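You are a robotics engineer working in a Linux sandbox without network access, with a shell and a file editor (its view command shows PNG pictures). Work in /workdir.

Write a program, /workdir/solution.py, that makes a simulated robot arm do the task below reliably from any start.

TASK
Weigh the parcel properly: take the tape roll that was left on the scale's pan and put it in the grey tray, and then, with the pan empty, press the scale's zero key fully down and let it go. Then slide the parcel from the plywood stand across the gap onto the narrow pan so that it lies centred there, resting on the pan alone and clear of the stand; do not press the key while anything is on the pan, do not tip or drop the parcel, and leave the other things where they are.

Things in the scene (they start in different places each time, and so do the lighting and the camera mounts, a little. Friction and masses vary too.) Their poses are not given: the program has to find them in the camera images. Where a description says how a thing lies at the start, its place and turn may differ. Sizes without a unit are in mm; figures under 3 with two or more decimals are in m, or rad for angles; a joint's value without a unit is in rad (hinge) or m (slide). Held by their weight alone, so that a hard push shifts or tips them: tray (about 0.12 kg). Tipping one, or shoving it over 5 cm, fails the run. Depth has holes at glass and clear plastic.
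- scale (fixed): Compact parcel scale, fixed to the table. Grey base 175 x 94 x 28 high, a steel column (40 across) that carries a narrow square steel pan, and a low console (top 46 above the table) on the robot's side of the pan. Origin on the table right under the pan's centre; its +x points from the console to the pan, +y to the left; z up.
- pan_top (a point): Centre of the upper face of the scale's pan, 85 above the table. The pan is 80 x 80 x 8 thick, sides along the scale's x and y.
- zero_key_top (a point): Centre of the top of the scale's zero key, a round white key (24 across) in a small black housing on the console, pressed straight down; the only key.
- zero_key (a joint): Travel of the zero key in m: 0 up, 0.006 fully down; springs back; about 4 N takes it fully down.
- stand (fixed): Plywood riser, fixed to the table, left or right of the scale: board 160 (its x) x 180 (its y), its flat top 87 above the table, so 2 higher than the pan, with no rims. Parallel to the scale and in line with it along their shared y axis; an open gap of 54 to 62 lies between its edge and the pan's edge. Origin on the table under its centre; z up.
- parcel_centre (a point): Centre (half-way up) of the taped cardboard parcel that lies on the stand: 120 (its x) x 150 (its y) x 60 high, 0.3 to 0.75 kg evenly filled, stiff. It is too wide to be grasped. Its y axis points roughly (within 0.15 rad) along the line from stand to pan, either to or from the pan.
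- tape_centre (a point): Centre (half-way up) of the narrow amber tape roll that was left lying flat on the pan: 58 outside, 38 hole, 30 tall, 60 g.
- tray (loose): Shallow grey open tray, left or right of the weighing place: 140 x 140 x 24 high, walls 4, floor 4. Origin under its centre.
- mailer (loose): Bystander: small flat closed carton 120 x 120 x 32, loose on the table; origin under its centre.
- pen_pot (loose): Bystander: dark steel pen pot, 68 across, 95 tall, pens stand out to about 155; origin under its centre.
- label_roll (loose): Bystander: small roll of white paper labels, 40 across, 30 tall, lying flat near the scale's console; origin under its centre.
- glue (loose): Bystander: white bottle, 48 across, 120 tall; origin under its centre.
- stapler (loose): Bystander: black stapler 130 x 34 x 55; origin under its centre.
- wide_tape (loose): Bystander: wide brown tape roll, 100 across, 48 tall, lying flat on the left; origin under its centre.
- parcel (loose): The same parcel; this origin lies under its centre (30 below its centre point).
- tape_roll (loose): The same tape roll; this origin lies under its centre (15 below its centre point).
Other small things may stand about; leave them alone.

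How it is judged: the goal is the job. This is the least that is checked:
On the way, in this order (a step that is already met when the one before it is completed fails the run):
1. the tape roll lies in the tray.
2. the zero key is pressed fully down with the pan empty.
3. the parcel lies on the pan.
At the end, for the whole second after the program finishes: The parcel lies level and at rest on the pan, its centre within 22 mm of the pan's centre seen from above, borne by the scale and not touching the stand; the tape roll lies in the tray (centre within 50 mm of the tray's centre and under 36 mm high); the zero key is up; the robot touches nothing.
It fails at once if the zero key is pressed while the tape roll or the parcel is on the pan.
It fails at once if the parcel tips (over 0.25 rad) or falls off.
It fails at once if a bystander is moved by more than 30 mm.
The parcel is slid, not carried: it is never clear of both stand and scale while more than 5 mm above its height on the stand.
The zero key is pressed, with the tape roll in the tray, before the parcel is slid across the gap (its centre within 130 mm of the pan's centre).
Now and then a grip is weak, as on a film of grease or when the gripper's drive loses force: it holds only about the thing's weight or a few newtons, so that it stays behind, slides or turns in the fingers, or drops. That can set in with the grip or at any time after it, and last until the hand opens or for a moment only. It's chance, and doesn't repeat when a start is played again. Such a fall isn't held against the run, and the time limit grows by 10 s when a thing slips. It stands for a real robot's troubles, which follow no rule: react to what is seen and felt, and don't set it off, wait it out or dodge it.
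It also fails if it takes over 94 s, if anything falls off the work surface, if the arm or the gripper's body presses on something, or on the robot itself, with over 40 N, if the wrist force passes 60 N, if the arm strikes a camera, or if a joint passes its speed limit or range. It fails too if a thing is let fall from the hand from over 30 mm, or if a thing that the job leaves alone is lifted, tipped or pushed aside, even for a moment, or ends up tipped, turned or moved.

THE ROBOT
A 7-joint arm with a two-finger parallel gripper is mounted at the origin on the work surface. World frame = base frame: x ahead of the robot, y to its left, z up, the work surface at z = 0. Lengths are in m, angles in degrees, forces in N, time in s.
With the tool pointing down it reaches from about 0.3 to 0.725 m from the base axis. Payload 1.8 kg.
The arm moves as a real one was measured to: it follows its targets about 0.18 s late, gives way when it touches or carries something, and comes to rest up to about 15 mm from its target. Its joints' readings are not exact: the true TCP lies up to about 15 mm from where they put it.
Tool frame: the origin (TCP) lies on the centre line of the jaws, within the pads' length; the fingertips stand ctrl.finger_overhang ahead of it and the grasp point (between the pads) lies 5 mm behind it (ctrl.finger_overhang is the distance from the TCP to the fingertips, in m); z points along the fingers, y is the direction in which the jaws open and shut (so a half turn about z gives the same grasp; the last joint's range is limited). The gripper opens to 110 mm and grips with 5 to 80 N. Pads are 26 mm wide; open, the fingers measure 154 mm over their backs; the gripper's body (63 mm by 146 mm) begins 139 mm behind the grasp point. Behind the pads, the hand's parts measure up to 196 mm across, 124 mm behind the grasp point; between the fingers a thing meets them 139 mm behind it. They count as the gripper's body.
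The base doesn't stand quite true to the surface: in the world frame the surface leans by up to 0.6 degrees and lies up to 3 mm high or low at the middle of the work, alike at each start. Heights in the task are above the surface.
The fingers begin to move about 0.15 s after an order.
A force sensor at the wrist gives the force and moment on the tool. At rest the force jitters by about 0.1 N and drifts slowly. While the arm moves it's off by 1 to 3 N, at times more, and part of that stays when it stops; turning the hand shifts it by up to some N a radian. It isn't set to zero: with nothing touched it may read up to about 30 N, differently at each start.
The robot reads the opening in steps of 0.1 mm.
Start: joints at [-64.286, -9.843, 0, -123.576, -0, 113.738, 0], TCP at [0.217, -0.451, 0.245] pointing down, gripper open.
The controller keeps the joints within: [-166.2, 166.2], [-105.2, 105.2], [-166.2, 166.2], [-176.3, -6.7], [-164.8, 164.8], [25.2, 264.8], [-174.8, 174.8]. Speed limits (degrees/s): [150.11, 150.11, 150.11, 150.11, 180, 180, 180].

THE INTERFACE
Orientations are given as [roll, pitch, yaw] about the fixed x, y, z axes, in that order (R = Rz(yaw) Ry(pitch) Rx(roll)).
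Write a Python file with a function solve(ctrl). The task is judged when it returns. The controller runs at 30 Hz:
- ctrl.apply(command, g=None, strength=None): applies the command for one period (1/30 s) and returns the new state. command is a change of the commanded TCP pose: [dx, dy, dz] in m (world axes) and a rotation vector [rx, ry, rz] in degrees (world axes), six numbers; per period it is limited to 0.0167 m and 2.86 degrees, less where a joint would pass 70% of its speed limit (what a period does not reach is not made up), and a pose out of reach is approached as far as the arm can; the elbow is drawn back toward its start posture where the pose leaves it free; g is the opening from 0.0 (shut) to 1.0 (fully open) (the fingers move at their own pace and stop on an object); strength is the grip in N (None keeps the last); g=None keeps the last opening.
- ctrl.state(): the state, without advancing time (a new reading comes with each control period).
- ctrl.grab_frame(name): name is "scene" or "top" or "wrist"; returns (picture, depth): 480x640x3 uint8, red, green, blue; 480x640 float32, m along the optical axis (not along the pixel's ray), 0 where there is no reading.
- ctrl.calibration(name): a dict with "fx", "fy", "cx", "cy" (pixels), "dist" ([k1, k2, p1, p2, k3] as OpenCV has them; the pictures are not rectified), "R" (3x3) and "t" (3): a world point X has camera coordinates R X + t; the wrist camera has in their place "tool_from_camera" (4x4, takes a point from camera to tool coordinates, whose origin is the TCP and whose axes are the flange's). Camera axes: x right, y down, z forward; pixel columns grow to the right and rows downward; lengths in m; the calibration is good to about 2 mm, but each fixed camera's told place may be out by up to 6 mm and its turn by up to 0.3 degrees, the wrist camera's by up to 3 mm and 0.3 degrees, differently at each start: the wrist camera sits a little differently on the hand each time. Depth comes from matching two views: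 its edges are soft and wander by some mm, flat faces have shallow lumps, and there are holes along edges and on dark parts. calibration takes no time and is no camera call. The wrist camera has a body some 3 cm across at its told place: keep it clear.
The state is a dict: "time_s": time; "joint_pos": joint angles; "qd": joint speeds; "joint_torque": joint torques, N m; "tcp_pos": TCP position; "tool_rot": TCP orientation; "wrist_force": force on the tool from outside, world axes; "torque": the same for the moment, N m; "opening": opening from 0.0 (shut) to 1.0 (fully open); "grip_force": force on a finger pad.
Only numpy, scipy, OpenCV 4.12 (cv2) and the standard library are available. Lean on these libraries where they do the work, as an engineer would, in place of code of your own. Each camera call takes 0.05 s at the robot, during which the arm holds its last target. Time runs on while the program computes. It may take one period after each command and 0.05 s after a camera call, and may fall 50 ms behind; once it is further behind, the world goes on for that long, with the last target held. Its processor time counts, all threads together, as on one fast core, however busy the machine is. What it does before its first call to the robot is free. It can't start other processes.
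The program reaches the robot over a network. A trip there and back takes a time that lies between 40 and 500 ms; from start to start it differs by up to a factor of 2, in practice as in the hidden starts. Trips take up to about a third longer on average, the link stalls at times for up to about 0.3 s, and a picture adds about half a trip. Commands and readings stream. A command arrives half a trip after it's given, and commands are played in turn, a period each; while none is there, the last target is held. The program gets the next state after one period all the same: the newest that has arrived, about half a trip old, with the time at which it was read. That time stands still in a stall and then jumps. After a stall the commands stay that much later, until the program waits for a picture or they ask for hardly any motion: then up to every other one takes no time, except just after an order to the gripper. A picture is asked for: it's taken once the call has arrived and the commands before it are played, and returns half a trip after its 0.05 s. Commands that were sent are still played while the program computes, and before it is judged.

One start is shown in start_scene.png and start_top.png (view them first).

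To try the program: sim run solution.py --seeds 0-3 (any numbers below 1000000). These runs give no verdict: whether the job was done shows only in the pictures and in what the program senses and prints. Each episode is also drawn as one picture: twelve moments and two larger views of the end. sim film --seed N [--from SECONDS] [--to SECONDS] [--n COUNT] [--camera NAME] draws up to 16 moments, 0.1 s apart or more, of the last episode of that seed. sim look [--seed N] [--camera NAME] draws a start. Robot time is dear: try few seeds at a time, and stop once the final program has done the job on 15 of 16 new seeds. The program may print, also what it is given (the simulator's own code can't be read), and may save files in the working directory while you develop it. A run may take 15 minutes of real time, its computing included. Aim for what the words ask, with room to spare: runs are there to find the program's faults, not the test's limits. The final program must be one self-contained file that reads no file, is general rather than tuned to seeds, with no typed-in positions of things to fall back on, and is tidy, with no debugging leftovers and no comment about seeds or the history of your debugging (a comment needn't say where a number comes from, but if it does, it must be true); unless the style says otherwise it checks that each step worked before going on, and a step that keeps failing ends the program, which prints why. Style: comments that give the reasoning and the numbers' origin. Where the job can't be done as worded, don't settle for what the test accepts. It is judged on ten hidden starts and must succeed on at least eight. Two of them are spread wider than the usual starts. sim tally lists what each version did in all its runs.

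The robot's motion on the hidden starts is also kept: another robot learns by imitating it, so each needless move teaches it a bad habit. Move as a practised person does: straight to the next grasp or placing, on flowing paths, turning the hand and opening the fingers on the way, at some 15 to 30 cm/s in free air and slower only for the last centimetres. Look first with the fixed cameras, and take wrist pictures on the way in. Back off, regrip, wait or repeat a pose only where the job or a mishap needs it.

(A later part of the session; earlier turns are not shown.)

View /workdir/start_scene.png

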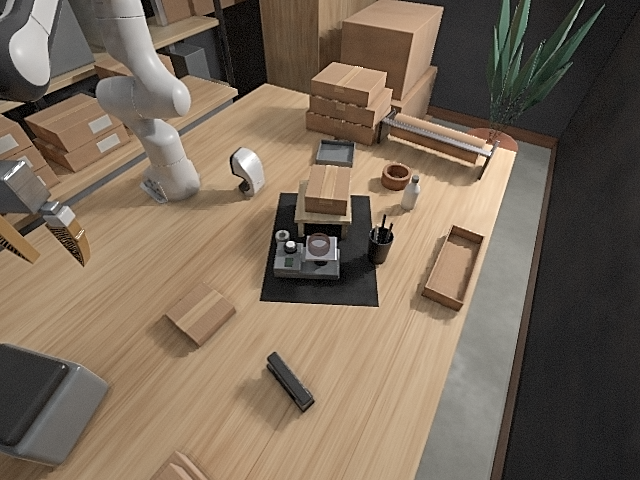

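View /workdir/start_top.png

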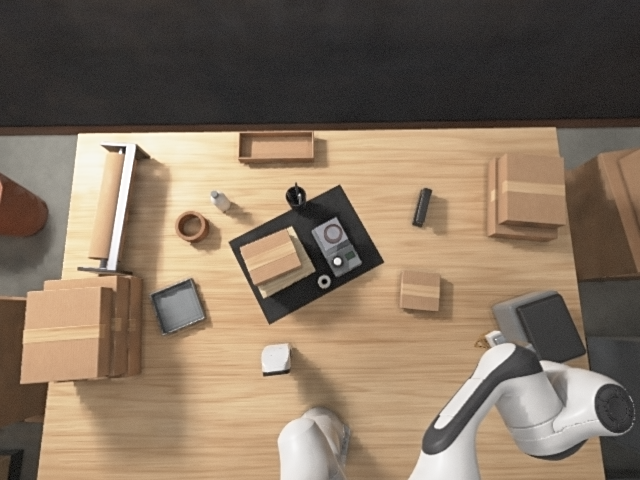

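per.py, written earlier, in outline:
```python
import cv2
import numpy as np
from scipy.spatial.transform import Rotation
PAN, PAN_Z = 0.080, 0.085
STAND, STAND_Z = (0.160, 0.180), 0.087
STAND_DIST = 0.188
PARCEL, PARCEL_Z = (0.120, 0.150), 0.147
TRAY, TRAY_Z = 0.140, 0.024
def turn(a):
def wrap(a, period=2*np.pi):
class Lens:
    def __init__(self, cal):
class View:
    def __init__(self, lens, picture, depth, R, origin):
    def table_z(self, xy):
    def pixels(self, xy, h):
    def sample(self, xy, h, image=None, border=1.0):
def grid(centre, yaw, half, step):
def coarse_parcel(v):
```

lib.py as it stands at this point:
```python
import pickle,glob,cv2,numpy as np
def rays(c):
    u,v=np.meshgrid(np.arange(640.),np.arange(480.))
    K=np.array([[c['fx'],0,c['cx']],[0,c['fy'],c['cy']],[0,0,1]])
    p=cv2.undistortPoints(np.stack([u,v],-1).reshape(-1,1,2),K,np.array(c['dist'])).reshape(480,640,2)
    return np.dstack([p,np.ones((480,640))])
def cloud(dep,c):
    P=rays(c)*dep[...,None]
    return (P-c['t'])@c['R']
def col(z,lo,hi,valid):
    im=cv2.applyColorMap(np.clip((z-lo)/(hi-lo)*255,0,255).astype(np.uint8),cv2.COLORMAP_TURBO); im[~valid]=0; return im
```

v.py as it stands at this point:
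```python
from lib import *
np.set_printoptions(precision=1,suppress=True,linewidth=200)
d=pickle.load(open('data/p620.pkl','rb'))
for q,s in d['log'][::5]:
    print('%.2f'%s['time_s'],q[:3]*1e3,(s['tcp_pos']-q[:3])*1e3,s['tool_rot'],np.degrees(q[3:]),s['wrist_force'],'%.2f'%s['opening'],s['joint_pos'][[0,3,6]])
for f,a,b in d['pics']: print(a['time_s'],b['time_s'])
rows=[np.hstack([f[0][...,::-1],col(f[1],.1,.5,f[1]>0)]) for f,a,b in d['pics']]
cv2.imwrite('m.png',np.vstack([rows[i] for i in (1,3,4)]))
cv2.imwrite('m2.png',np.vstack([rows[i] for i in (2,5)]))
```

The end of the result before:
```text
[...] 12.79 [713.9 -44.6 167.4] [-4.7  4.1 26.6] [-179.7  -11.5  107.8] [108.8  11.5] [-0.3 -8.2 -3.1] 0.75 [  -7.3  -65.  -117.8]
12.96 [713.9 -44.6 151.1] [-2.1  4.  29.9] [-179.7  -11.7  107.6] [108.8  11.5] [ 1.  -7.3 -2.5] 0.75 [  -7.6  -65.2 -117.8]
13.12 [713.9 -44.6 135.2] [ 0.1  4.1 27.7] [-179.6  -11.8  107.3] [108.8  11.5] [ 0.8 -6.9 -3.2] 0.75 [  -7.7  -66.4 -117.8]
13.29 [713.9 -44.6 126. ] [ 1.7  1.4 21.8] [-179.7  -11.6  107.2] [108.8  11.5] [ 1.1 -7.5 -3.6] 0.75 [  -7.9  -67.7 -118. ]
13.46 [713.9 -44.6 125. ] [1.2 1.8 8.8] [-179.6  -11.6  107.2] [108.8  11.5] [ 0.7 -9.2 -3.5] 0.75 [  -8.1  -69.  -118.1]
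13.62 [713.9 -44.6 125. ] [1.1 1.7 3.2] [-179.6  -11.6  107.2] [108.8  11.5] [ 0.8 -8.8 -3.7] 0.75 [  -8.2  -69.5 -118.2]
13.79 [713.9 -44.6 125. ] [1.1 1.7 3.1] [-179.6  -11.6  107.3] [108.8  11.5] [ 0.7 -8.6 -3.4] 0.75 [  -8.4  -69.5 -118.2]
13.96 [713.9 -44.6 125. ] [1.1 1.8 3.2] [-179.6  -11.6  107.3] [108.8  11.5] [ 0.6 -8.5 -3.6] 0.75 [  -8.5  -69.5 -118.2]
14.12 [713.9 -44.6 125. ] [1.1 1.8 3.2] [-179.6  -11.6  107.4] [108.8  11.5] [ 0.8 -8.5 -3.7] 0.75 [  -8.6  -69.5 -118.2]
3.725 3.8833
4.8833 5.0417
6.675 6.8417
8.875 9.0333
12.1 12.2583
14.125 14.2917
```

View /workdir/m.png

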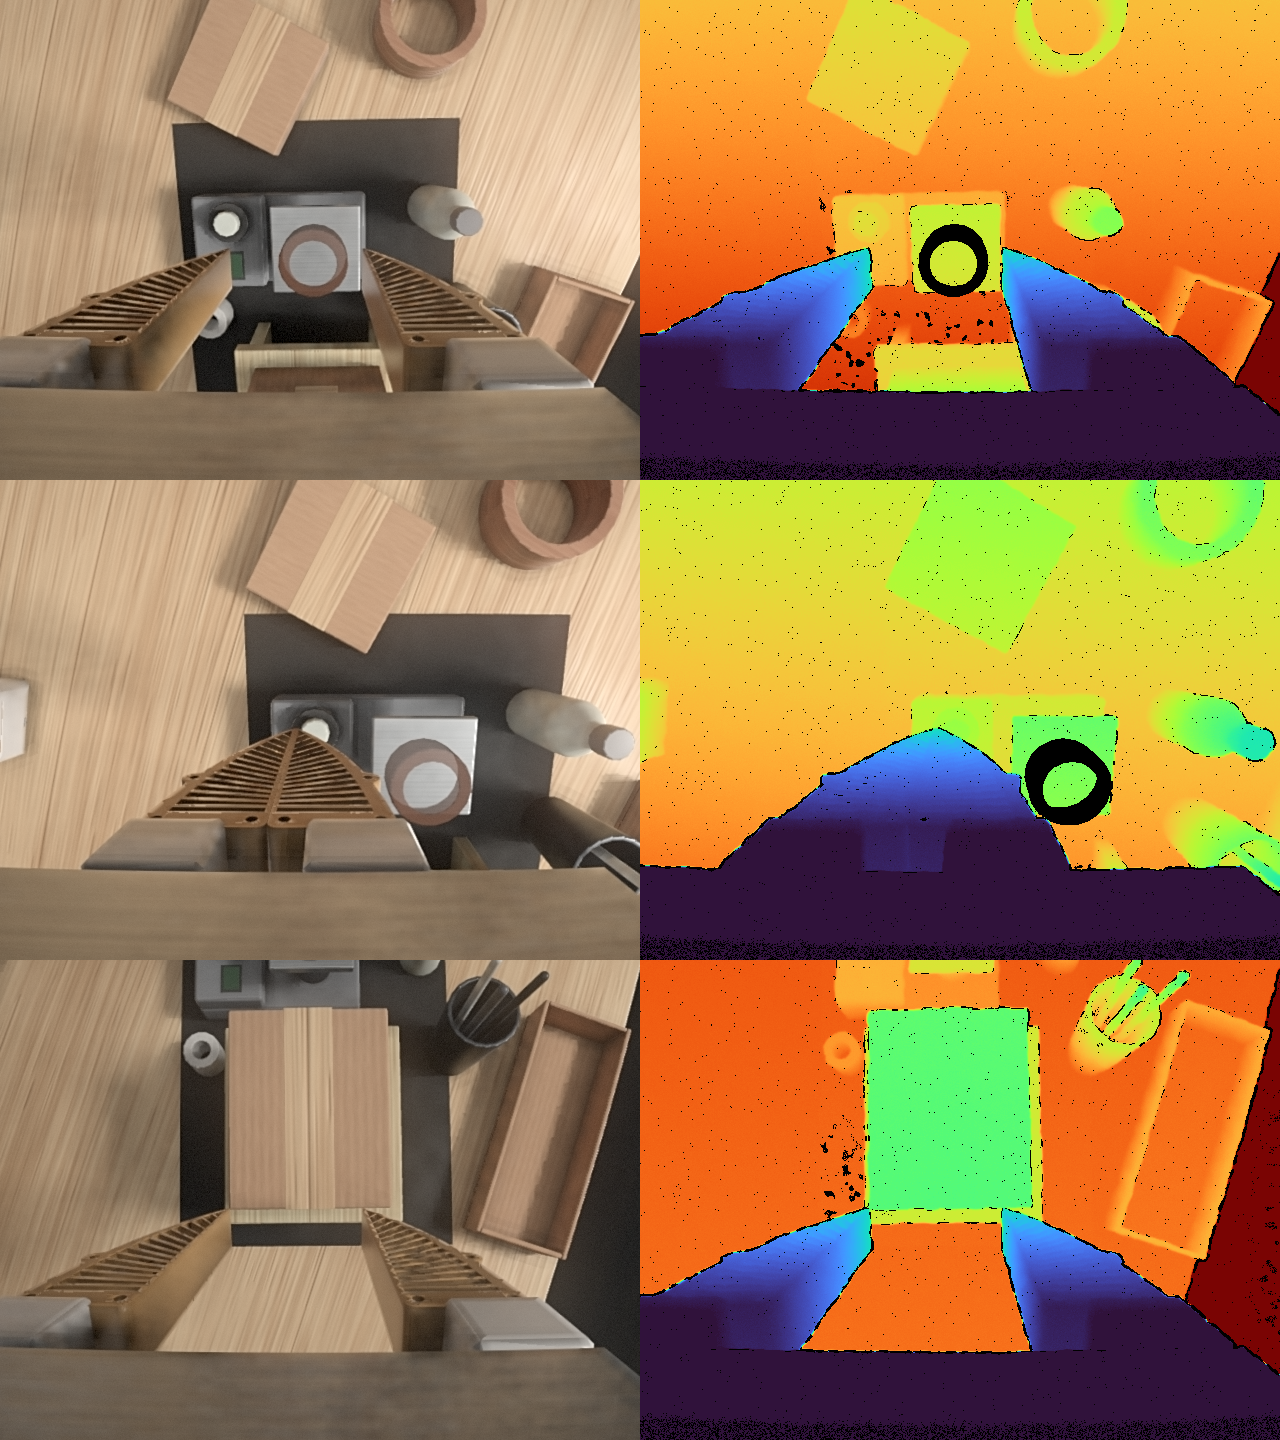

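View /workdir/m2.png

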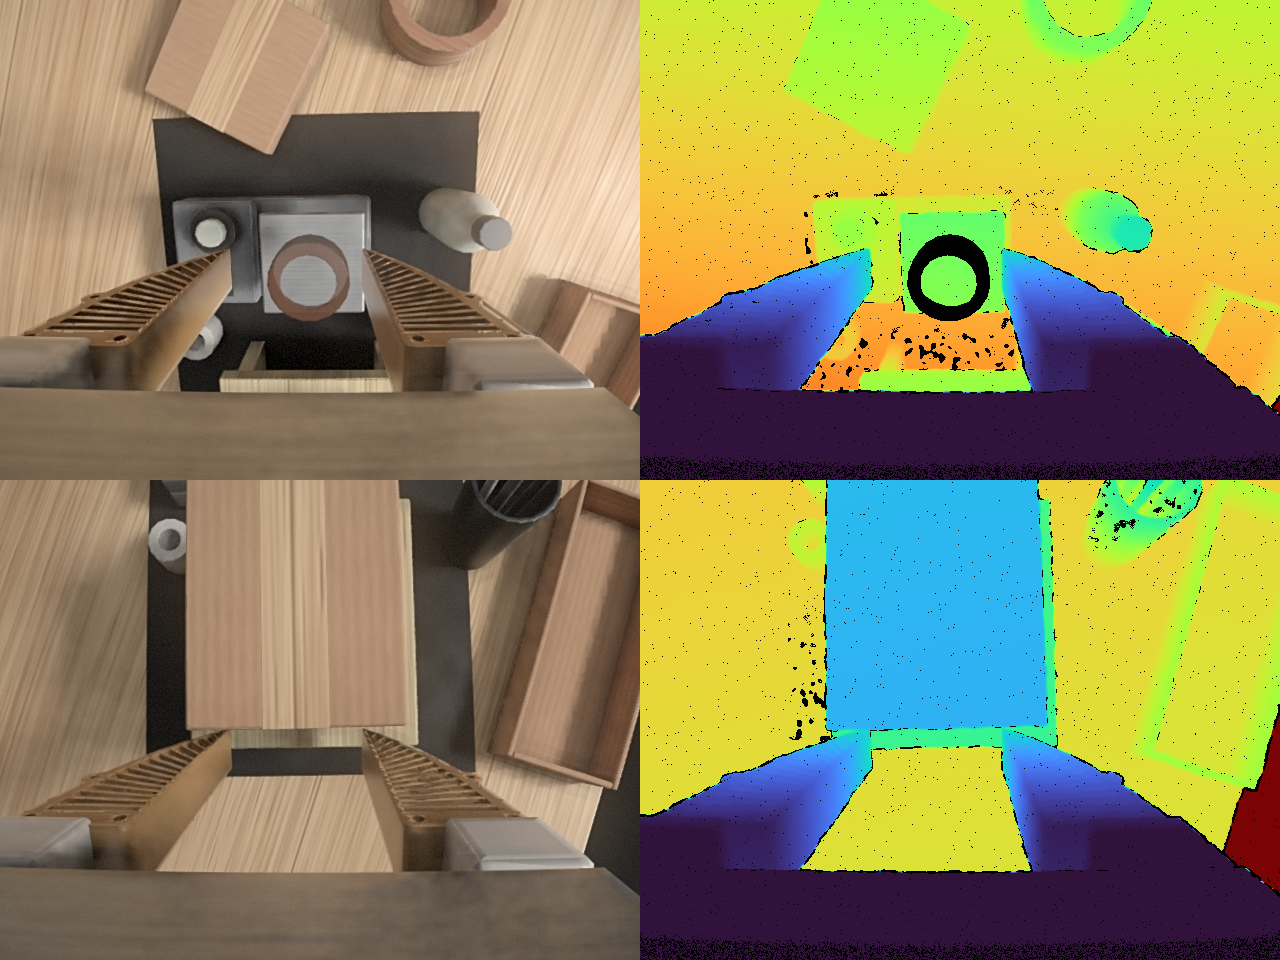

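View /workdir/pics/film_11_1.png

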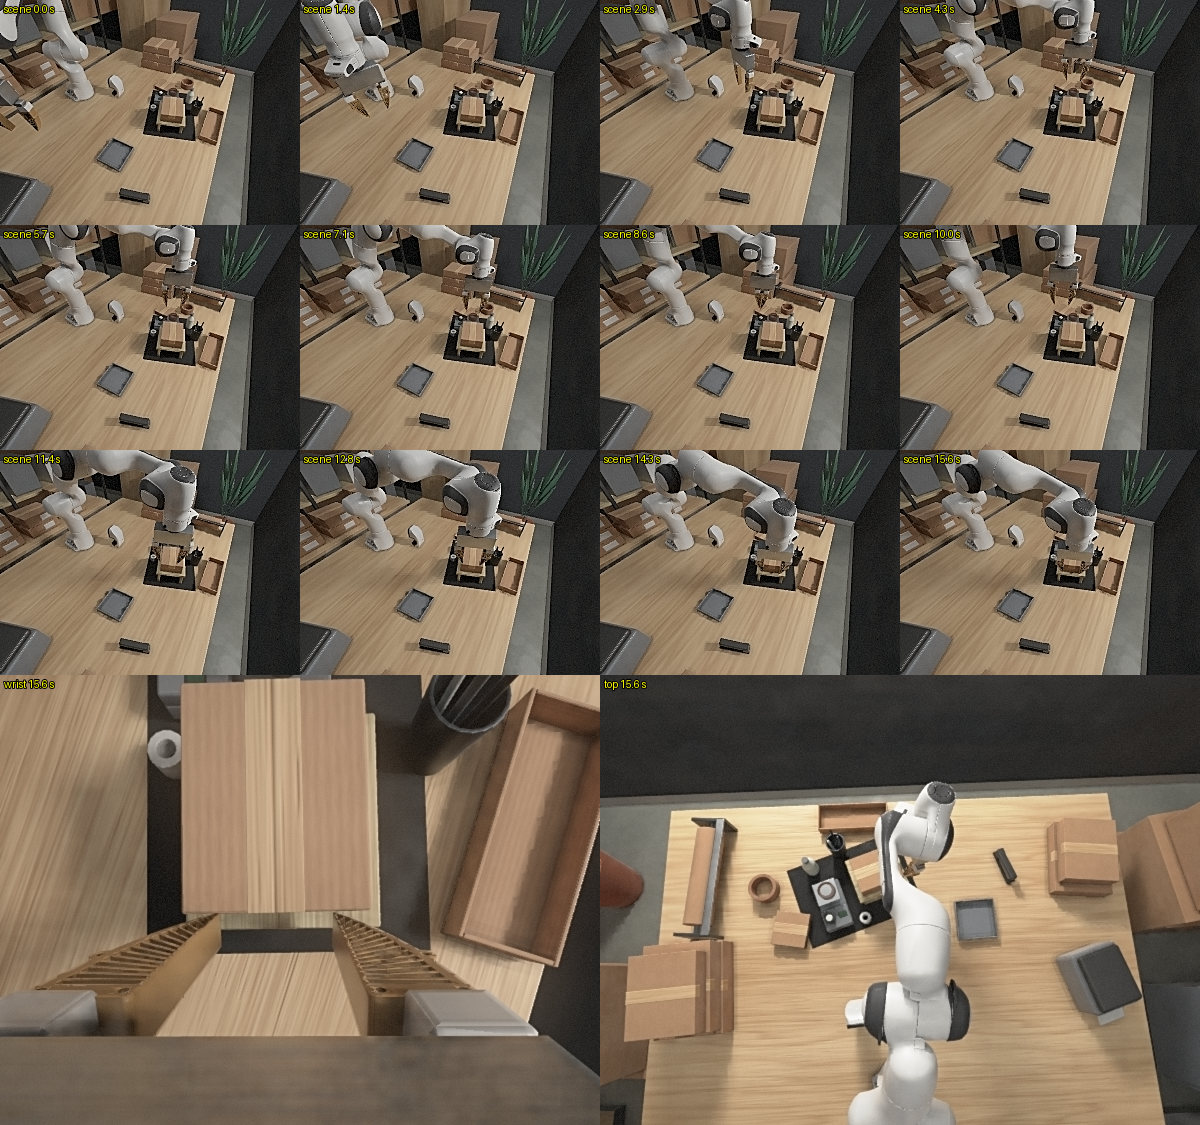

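```bash
cd /workdir; cat > v.py <<'E'
from per import *
import pickle,glob,time
from lib import col
rows=[]
for f in sorted(glob.glob('data/p*.pkl')):
    d=pickle.load(open(f,'rb')); c=d['wrist_cal']; L=Lens(c); T=c['tool_from_camera']
    fr,a,b=d['pics'][1]
    R=Rotation.from_euler('xyz',b['tool_rot'],degrees=True).as_matrix()
    v=View(L,*fr,R@T[:3,:3],b['tcp_pos']+R@T[:3,3]); print(v.plane)
    g=grid(d['pan']+turn(d['py'])@[-.04,0],d['py'],(.11,.11),.0005)[::-1,::-1]
    h=v.sample(g,.046); rows.append(np.vstack([col(np.nan_to_num(h),0.02,.09,~np.isnan(h)),v.sample(g,.046,v.picture)[...,::-1]]))
    for z in (0.028,.046,.056,.064,.085): print(z,np.nanmedian(h[abs(h-z)<.004]),end='; ')
    print(np.nanmedian(h[:30]))
cv2.imwrite('m.png',np.hstack(rows))
E
python3 v.py
```

View /workdir/m.png

```text
[ 0.01191809 -0.0318176  -0.00344028]
0.028 0.02780712; 0.046 0.0456108; 0.056 0.057301473; 0.064 0.066504344; 0.085 0.08460644; 0.001646986
[ 0.01802714 -0.03370421 -0.00840356]
0.028 0.027819369; 0.046 0.045669887; 0.056 0.05735451; 0.064 0.06662893; 0.085 0.08465427; 0.0015371246
[ 0.02598209 -0.02755722 -0.00840392]
0.028 0.029138498; 0.046 0.045587756; 0.056 0.057394374; 0.064 0.06662215; 0.085 0.08469988; 0.0011169463
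```

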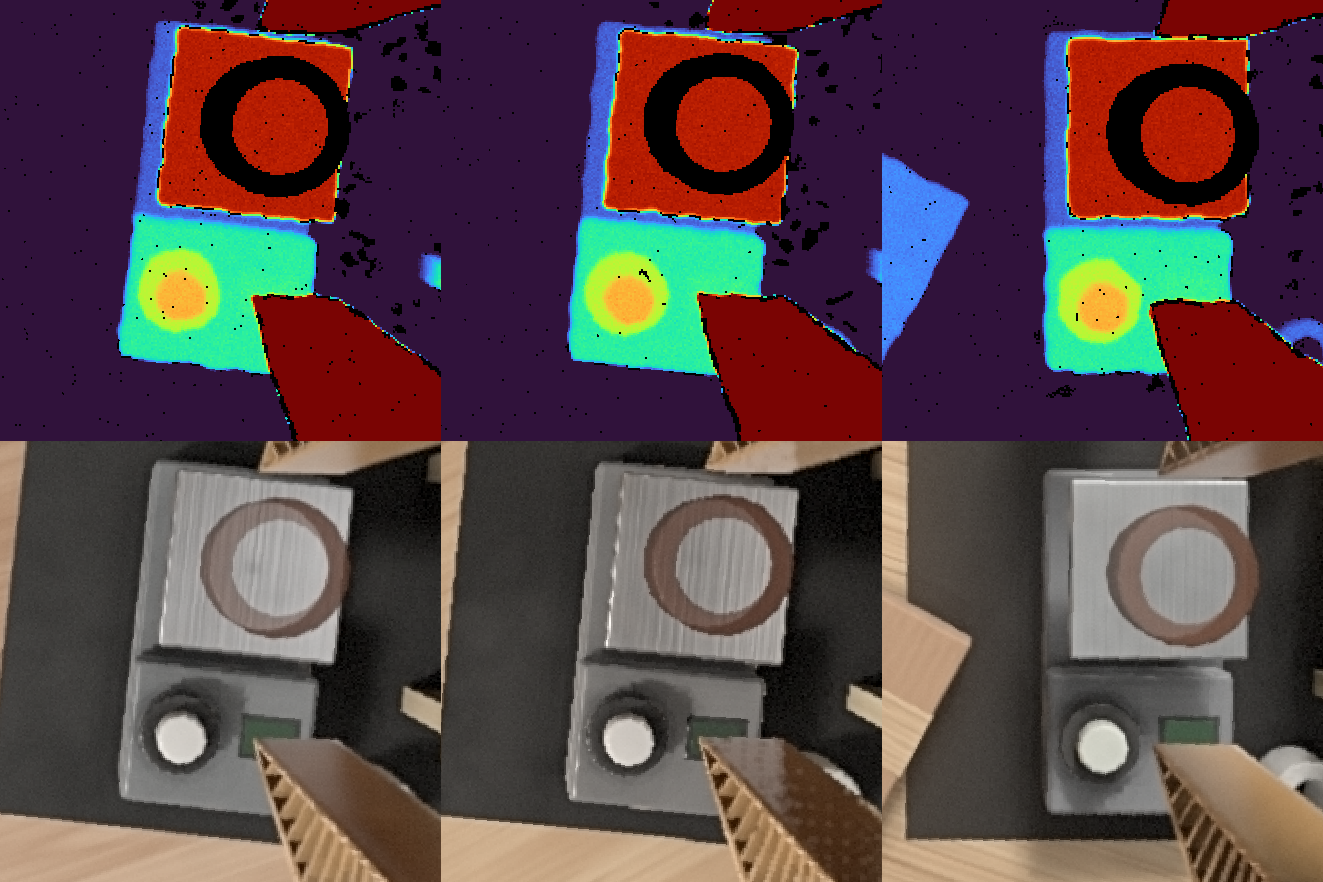

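```bash
cd /workdir; cat > v.py <<'E'
from per import *
import pickle,glob,time
np.set_printoptions(precision=4,suppress=True,linewidth=200)
def wv(L,T,fr,b):
    R=Rotation.from_euler('xyz',b['tool_rot'],degrees=True).as_matrix()
    return View(L,*fr,R@T[:3,:3],b['tcp_pos']+R@T[:3,3])
for f in sorted(glob.glob('data/s*.pkl')):
    d=pickle.load(open(f,'rb')); c=d['wrist_cal']; L=Lens(c); T=c['tool_from_camera']
    v=wv(L,T,d['wrist'],d['state']); print(v.plane,v.table_z(d['state']['tcp_pos'][:2]),end=' ')
    c=d['scene_cal']; print(View(Lens(c),*d['scene'],c['R'].T,-c['R'].T@c['t']).plane)
for f in sorted(glob.glob('data/p*.pkl')):
    d=pickle.load(open(f,'rb')); c=d['wrist_cal']; L=Lens(c); T=c['tool_from_camera']
    for fr,a,b in d['pics']:
        v=wv(L,T,fr,b); print(v.plane,b['tcp_pos'],'%.4f'%v.table_z(b['tcp_pos'][:2]),b['joint_pos'].round())
    print()
E
python3 v.py
```

```text
[-0.008  -0.0282 -0.0048] 0.0061760869737907415 [ 0.0018 -0.0101 -0.0051]
[-0.006  -0.0265 -0.004 ] 0.006605758478547363 [-0.0039 -0.0041  0.0067]
[-0.0117 -0.0305 -0.006 ] 0.005182705777240511 [-0.0007 -0.0036 -0.0029]
[-0.0078 -0.0261 -0.0052] 0.0049038021018078925 [ 0.0007 -0.0068 -0.0067]
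[-0.0101 -0.0297 -0.0057] 0.005520709563992341 [-0.0019 -0.0112  0.0001]
[-0.0122 -0.0275 -0.0027] 0.007012983777640178 [-0.002  -0.0075  0.0021]
[-0.009  -0.0272 -0.0028] 0.0075324685312050405 [ 0.0024 -0.0062  0.0002]
[-0.0097 -0.0283 -0.0081] 0.002576593917372312 [-0.0033 -0.0085  0.0032]
[ 0.0124 -0.0293 -0.0055] [ 0.5741 -0.0122  0.1986] 0.0020 [ -19.    4.   18. -114.   -1.  119.  -69.]
[ 0.0119 -0.0318 -0.0034] [ 0.5796 -0.0157  0.1982] 0.0040 [ -14.    5.   13. -113.   -1.  119.  -71.]
[ 0.012  -0.031  -0.0033] [ 0.5823 -0.0158  0.151 ] 0.0041 [  -9.    9.    7. -115.   -1.  123.  -71.]
[ 0.0138 -0.0274 -0.0032] [0.5075 0.0249 0.149 ] 0.0031 [  -2.   -2.    5. -130.   -1.  127.  -69.]
[-0.0024 -0.0314 -0.0033] [ 0.4584 -0.2814  0.1982] 0.0044 [ -24.    1.  -13. -118.   11.  116. -113.]
[-0.0022 -0.0322 -0.0033] [ 0.4611 -0.2827  0.1265] 0.0048 [ -31.    8.   -6. -121.   13.  123. -115.]

[ 0.0169 -0.03   -0.0097] [0.5926 0.0006 0.198 ] 0.0003 [ -18.    7.   19. -111.   -2.  119.  -57.]
[ 0.018  -0.0337 -0.0084] [ 0.597  -0.0047  0.198 ] 0.0025 [ -13.    8.   13. -109.   -2.  118.  -59.]
[ 0.0183 -0.032  -0.0084] [ 0.5997 -0.0061  0.1507] 0.0028 [  -7.   12.    7. -111.   -2.  122.  -59.]
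[ 0.0204 -0.0277 -0.0078] [0.5352 0.0509 0.1489] 0.0017 [   0.    2.    6. -124.   -1.  126.  -56.]
[ 0.0036 -0.0318 -0.0073] [ 0.4379 -0.2611  0.1986] 0.0026 [ -22.   -6.  -14. -126.   10.  120. -101.]
[ 0.0036 -0.0317 -0.0071] [ 0.4404 -0.2627  0.1266] 0.0028 [ -28.    1.   -8. -129.   13.  128. -105.]

[ 0.0227 -0.0241 -0.009 ] [0.6091 0.2398 0.198 ] -0.0010 [  3.  19.  20. -95.  -6. 114. -81.]
[ 0.026  -0.0276 -0.0084] [0.6198 0.2329 0.197 ] 0.0013 [  9.  20.  14. -93.  -6. 113. -83.]
[ 0.0254 -0.0265 -0.008 ] [0.6219 0.2341 0.1496] 0.0017 [ 15.  23.   7. -94.  -4. 117. -84.]
[ 0.0246 -0.0225 -0.0073] [0.5345 0.2247 0.1487] 0.0008 [  19.    9.    4. -115.   -2.  124.  -84.]
[ 0.0139 -0.0321 -0.0083] [ 0.7098 -0.0425  0.1998] 0.0030 [  -7.   37.   -2.  -65.   11.   97. -118.]
[ 0.0142 -0.034  -0.0083] [ 0.715  -0.0428  0.1283] 0.0032 [  -9.   41.    1.  -70.   10.  105. -118.]
```

```bash
cd /workdir; cat > per.py <<'E'
import cv2
import numpy as np
from scipy.spatial.transform import Rotation
from collections import namedtuple
Face=namedtuple("Face","centre size height")
PAN = Face((0,0),(0.080,0.080),0.085)
PARCEL = Face((0,0),(0.120, 0.150), 0.147)
TRAY=Face((0,0),(0.14,0.14),0.024)
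def turn(a):
    return np.array([[np.cos(a), -np.sin(a)], [np.sin(a), np.cos(a)]])
def wrap(a, period=2*np.pi):
    return (a + period/2) % period - period/2

class Lens:
    def __init__(self, cal):
        self.cal = cal
        K = np.array([[cal["fx"], 0, cal["cx"]], [0, cal["fy"], cal["cy"]], [0, 0, 1]])
        self.K, self.dist = K, np.asarray(cal["dist"], float)
        px = np.dstack(np.meshgrid(np.arange(640.), np.arange(480.)))
        xy = cv2.undistortPoints(px.reshape(-1, 1, 2), K, self.dist).reshape(480, 640, 2)
        self.rays = np.dstack([xy, np.ones((480, 640))]).astype(np.float32)

class View:
    def __init__(self, lens, picture, depth, R, origin, pivot):
        self.lens, self.picture = lens, picture
        self.hole = depth <= 0
        cam = lens.rays * depth[..., None]
        p = cam[::8, ::8][~self.hole[::8, ::8]] @ R.T + origin - pivot
        p = p[(abs(p[:, 2]+pivot[2]) < 0.035) & (np.hypot(p[:,0],p[:,1])<0.5)]
        A = np.c_[p[:, :2], np.ones(len(p))]
        plane = np.array([0, 0, np.median(p[:, 2])])
        for tol in (0.014, 0.008, 0.005, 0.003):
            k = abs(A @ plane - p[:, 2]) < tol
            plane = np.linalg.lstsq(A[k], p[k, 2], rcond=None)[0]
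        level=Rotation.from_rotvec([-plane[1],plane[0],0]).as_matrix()
        self.floor=pivot[2]+plane[2]
        self.R=level@R
        self.origin=level@(origin-pivot)+pivot-[0,0,self.floor]
        self.xyz = cv2.transform(cam, np.c_[self.R, self.origin])
        self.xyz[self.hole]=np.nan
        self.height = self.xyz[...,2].copy()

    def pixels(self, xy, h):
        P = (np.concatenate([xy, np.broadcast_to(h,xy.shape[:-1])[..., None]], -1) - self.origin) @ self.R
        n = P[..., :2] / P[..., 2:]
        r2 = (n * n).sum(-1, keepdims=True)
        k = self.lens.dist
        n = n * (1 + r2 * (k[0] + r2 * (k[1] + r2 * k[4])))
        return (n * self.lens.K[[0, 1], [0, 1]] + self.lens.K[:2, 2]).astype(np.float32)

    def sample(self, xy, h, image=None):
        image = self.height if image is None else image
        return cv2.remap(image, self.pixels(xy, h), None, cv2.INTER_NEAREST, borderValue=1.0)

def grid(centre, yaw, half, step):
    hx,hy=np.broadcast_to(half,2)
    g = np.dstack(np.meshgrid(np.arange(-hx, hx + step/2, step), np.arange(-hy, hy + step/2, step), indexing="ij"))
    return g @ turn(yaw).T + centre

def edge_offsets(view, pose, face, reach):
    pts,normals=[],[]
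    for axis in (0,1):
        half=face.size[1-axis]/2-0.008
        along=np.arange(-half,half+1e-4,0.004)
        for sign in (-1,1):
            n=sign*np.eye(2)[axis]
            pts.append(face.centre+n*face.size[axis]/2+np.outer(along,np.eye(2)[1-axis]))
            normals.append(np.tile(n,(len(along),1)))
    R=turn(pose[2]); pts=np.vstack(pts)@R.T+pose[:2]; normals=np.vstack(normals)@R.T
    s=np.arange(-reach,reach+0.008,0.0005)
    h=view.sample(pts[:,None]+s[:,None]*normals[:,None],face.height)-face.height
    on,below=abs(h)<0.007,h<-0.007
    # last sample on the face before the first one below it
    first=(below&(np.cumsum(on,1)>0)).argmax(1)
    last=np.where(on&(np.arange(len(s))<first[:,None]),np.arange(len(s)),-1).max(1)
    ok=(last>=0)&(first-last<=10)
    return pts[ok],normals[ok],(s[first]+s[last])[ok]/2

def fit_outline(view, pose, faces, reaches=(0.025,0.010)):
    pose=np.array(pose,float); start=pose.copy()
    for reach in reaches:
        p,n,d=(np.concatenate(x) for x in zip(*(edge_offsets(view,pose,f,reach) for f in faces)))
        r=p-pose[:2]
        A=np.c_[n,r[:,0]*n[:,1]-r[:,1]*n[:,0],np.ones(len(d))]
        prior=np.diag([0.3,0.3,0.02,3.]); x=np.zeros(4)
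        for scale in (0.02,0.008,0.004,0.002,0.002):
            w=1/(1+((d-A@x)/scale)**2)
            x=np.linalg.solve((A.T*w)@A+prior**2,(A.T*w)@d+prior**2@np.r_[start-pose,0])
        pose+=x[:3]
    good=abs(d-A@x)<0.003
    nn=n[good]@turn(pose[2])
    return pose,(abs(nn)>0.7).sum(0),x[3],len(d)

def coarse_parcel(v):
    top=abs(v.height - PARCEL.height) < 0.012
    m = cv2.morphologyEx(cv2.morphologyEx(top.astype(np.uint8), cv2.MORPH_CLOSE, np.ones((3, 3))), cv2.MORPH_OPEN, np.ones((5, 5)))
    n, lab, st, _ = cv2.connectedComponentsWithStats(m)
    best = None
    for i in range(1, n):
        if st[i, 4] < 300: continue
        p = v.xyz[(lab == i) & top][:, :2]
        c, (w, l), a = cv2.minAreaRect(p.astype(np.float32))
        a = np.radians(a)
        if w > l: w, l, a = l, w, a + np.pi/2
        err = abs(w - 0.12) + abs(l - 0.15)
        if best is None or err < best[0]: best = err, np.r_[c, wrap(a, np.pi)]
    return best[1]

def coarse_pan(v, pose):
    g = grid(pose[:2], pose[2], (0.13, 0.33), 0.004)
    h = v.sample(g, 0.085)
    m = ((abs(h - 0.085) < 0.012) + 0.6*np.isnan(h)).astype(np.float32)
    s = cv2.blur(m, (19, 19)) * 2 - cv2.blur(m, (31, 31)) * 1.6
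    s[np.linalg.norm(g - pose[:2], axis=2) < 0.14] = -1
    return g[np.unravel_index(s.argmax(), s.shape)]
E
cat > v.py <<'E'
from per import *
import pickle,glob,time
np.set_printoptions(precision=4,suppress=True,linewidth=200)
def wv(L,T,fr,b):
    R=Rotation.from_euler('xyz',b['tool_rot'],degrees=True).as_matrix()
    return View(L,*fr,R@T[:3,:3],b['tcp_pos']+R@T[:3,3],b['tcp_pos'])
for f in sorted(glob.glob('data/p*.pkl')):
    d=pickle.load(open(f,'rb')); c=d['top_cal']
    v=View(Lens(c),*d['top'],c['R'].T,-c['R'].T@c['t'],np.array([.5,0,0]))
    par=coarse_parcel(v); pan=coarse_pan(v,par); side=np.sign((par[:2]-pan)@turn(par[2])[:,1])
    ST=Face((0,side*.188),(.16,.18),.087); CO=Face((-.087,0),(.068,.09),.046)
    sc=fit_outline(v,np.r_[pan,par[2]],[PAN,ST],(.03,.015,.01)); par=fit_outline(v,par,[PARCEL])
    print('top',sc,par,v.floor); sc=sc[0]; par=par[0]
    c=d['wrist_cal']; L=Lens(c); T=c['tool_from_camera']
    for i,(fr,a,b) in enumerate(d['pics']):
        m=dict(b)
        if i==0: m={k:(a[k]*.55+b[k]*.45) for k in ('tcp_pos','tool_rot')}; m['tool_rot'][0]=b['tool_rot'][0]
        t=time.time(); w=wv(L,T,fr,m); t=time.time()-t
        for nm,p0,F in (('pan',sc,[PAN]),('stand',sc,[ST]),('both',sc,[PAN,ST]),('con',sc,[CO]),('parcel',par,[PARCEL])):
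            if i<4 and nm=='parcel' or i>=4 and nm=='con': continue
            t2=time.time();r=fit_outline(w,p0,F); print(i,nm,((r[0]-p0)*1e3).round(1),r[1],round(r[2]*1e3,1),r[3],'%.3f %.3f'%(t,time.time()-t2))
    print()
E
python3 v.py
```

```text
top (array([ 0.585 , -0.0174, -0.4326]), array([92, 88]), np.float64(-0.003912124757236831), 202) (array([ 0.4963, -0.1781, -0.3292]), array([62, 47]), np.float64(-0.00269137192647723), 122) -0.000525329446228069
0 pan [ -1.2 -11.2 -13.3] [27 27] -0.9 54 0.013 0.007
0 stand [ -0.5  -8.6 -15.1] [ 5 31] -0.1 36 0.013 0.010
0 both [ -0.4  -9.7 -23.2] [32 54] -0.4 90 0.013 0.014
0 con [ -0.8 -10.   -2.1] [35 23] 0.8 58 0.013 0.006
1 pan [ 0.8 -8.6 -6.5] [34 25] -1.1 59 0.010 0.013
1 stand [ 2.2 -5.5 -3.8] [10 36] -0.2 49 0.010 0.010
1 both [ 2.  -6.2 -2.1] [43 47] -0.4 105 0.010 0.015
1 con [ 1.1 -7.8  2.8] [36 19] 1.0 56 0.010 0.007
2 pan [ 1.4 -8.6 -1.2] [25 23] -0.8 48 0.010 0.007
2 stand [ 3.  -5.4  3.6] [ 4 36] -0.1 42 0.010 0.010
2 both [ 2.8 -6.2  3.3] [29 44] -0.2 89 0.010 0.016
2 con [ 1.7 -8.5 -7. ] [35 18] 1.0 54 0.010 0.007
3 pan [ 0.8 -6.5 -1. ] [20 17] -0.9 37 0.013 0.012
3 stand [0.1 0.3 3.1] [0 1] 0.0 1 0.013 0.011
3 both [ 0.9 -6.4  3.4] [20 17] -0.9 38 0.013 0.015
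3 con [ 1.1 -6.1  1.7] [26 14] 0.6 42 0.013 0.007
4 pan [ -5.9 -11.9 -29.7] [0 8] 0.1 8 0.010 0.007
4 stand [ -4.8 -10.3   0.6] [43 35] -1.2 78 0.010 0.011
4 both [ -4.6 -10.7  -1.5] [43 35] -1.1 86 0.010 0.015
4 parcel [-4.3 -9.9 -1.6] [68 54] -0.9 122 0.010 0.009
5 pan [0. 0. 0.] [0 0] 0.0 0 0.010 0.007
5 stand [ -4.6 -10.1   1.9] [44 30] -0.9 74 0.010 0.012
5 both [ -4.6 -10.1   1.9] [44 30] -0.9 74 0.010 0.016
5 parcel [ -3.9 -10.7   3. ] [61 27] -0.9 88 0.010 0.009

top (array([ 0.5977, -0.0088, -0.5839]), array([67, 74]), np.float64(-0.002623788578731155), 163) (array([ 0.4949, -0.1662, -0.4746]), array([59, 50]), np.float64(-0.0025673030783336945), 121) 0.0014649943824095457
0 pan [ -1.4  -8.9 -24. ] [27 27] -0.9 54 0.010 0.008
0 stand [  0.3  -6.1 -17.3] [12 31] -0.1 43 0.010 0.014
0 both [ -0.1  -7.6 -22.3] [40 55] -0.1 98 0.010 0.015
0 con [ -1.1  -8.  -20.2] [35 23] 1.0 58 0.010 0.007
1 pan [  0.7  -6.9 -12.5] [34 27] -0.8 61 0.010 0.007
1 stand [  3.4  -3.5 -19.5] [16 35] -0.7 51 0.010 0.011
1 both [  2.1  -4.6 -14.6] [49 49] -0.3 111 0.010 0.015
1 con [  0.5  -6.3 -17.8] [36 20] 1.2 56 0.010 0.007
2 pan [  1.1  -6.9 -16.1] [34 26] -0.7 60 0.010 0.007
2 stand [  4.   -4.  -16.9] [ 5 36] -0.1 41 0.010 0.011
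2 both [  2.8  -4.5 -11.8] [39 45] -0.2 101 0.010 0.016
2 con [  1.7  -6.6 -15. ] [35 16] 1.2 51 0.010 0.007
3 pan [  0.7  -5.3 -21.8] [18 18] -0.5 36 0.011 0.007
3 stand [0. 0. 0.] [0 0] 0.0 0 0.011 0.010
3 both [  0.7  -5.3 -21.8] [18 18] -0.5 36 0.011 0.016
3 con [  1.1  -4.  -18.9] [23 14] 0.6 40 0.011 0.007
4 pan [0. 0. 0.] [0 0] 0.0 0 0.010 0.007
4 stand [ -3.2  -8.4 -18.5] [58 34] -1.2 93 0.010 0.011
4 both [ -3.2  -8.4 -18.5] [58 34] -1.2 93 0.010 0.015
4 parcel [ -4.4 -10.4   2.4] [68 54] -1.0 122 0.010 0.009
5 pan [0. 0. 0.] [0 0] 0.0 0 0.010 0.007
5 stand [ -3.7  -7.6 -11.9] [44 35] -0.9 79 0.010 0.010
5 both [ -3.7  -7.6 -11.9] [44 35] -0.9 79 0.010 0.019
5 parcel [ -3.9 -10.8   4.5] [60 27] -0.9 87 0.010 0.010

top (array([0.6183, 0.2376, 0.3307]), array([66, 85]), np.float64(-0.0022996890150550923), 168) (array([0.6764, 0.0586, 0.3415]), array([57, 47]), np.float64(-0.0025573961127434482), 118) -0.005663649189598644
0 pan [ 10.1 -15.9 -17.4] [25 23] -0.6 48 0.010 0.007
0 stand [  8.8 -11.1 -16.4] [ 7 27] -0.2 34 0.010 0.011
0 both [  9.1 -12.5 -19.4] [33 30] -0.2 84 0.010 0.034
0 con [  9.1 -13.1   5.7] [27 27] 1.0 55 0.010 0.007
1 pan [ 11.5 -12.8  -9.3] [33 24] -0.7 57 0.012 0.006
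1 stand [10.6 -8.2 -4.7] [10 32] -0.2 42 0.012 0.010
1 both [10.4 -9.4 -2.4] [43 35] -0.4 99 0.012 0.021
1 con [ 10.7 -11.8  -0.1] [31 21] 0.9 53 0.012 0.007
2 pan [ 11.6 -12.8  -3.1] [24 23] -0.6 47 0.023 0.008
2 stand [10.4 -7.8 -4.3] [ 2 32] -0.2 34 0.023 0.037
2 both [ 10.6  -9.1 -11.5] [26 37] 0.0 81 0.023 0.047
2 con [ 10.8 -10.6  12.2] [30 21] 1.1 53 0.023 0.006
3 pan [ 10.4 -11.9 -12.7] [23 18] -0.6 41 0.010 0.006
3 stand [0. 0. 0.] [0 0] 0.0 0 0.010 0.009
3 both [ 10.4 -11.9 -12.5] [23 18] -0.6 41 0.010 0.014
3 con [ 9.6 -7.7 27.6] [17 14] 0.4 32 0.010 0.006
4 pan [  9.8 -19.1 -15.4] [ 2 17] 0.0 19 0.009 0.006
4 stand [  7.8 -14.9  -7.6] [78 30] -1.1 109 0.009 0.011
4 both [  8.3 -15.5  -9.5] [77 30] -1.0 125 0.009 0.014
4 parcel [  9.6 -15.8 -16.7] [68 53] -0.7 121 0.009 0.009
5 pan [0. 0. 0.] [0 0] 0.0 0 0.013 0.007
5 stand [  6.8 -15.2  -9.6] [43 23] 0.2 67 0.013 0.010
5 both [  6.8 -15.2  -9.6] [43 23] 0.2 67 0.013 0.015
5 parcel [ 10.2 -16.6 -13.5] [66 27] -1.0 93 0.013 0.009
```

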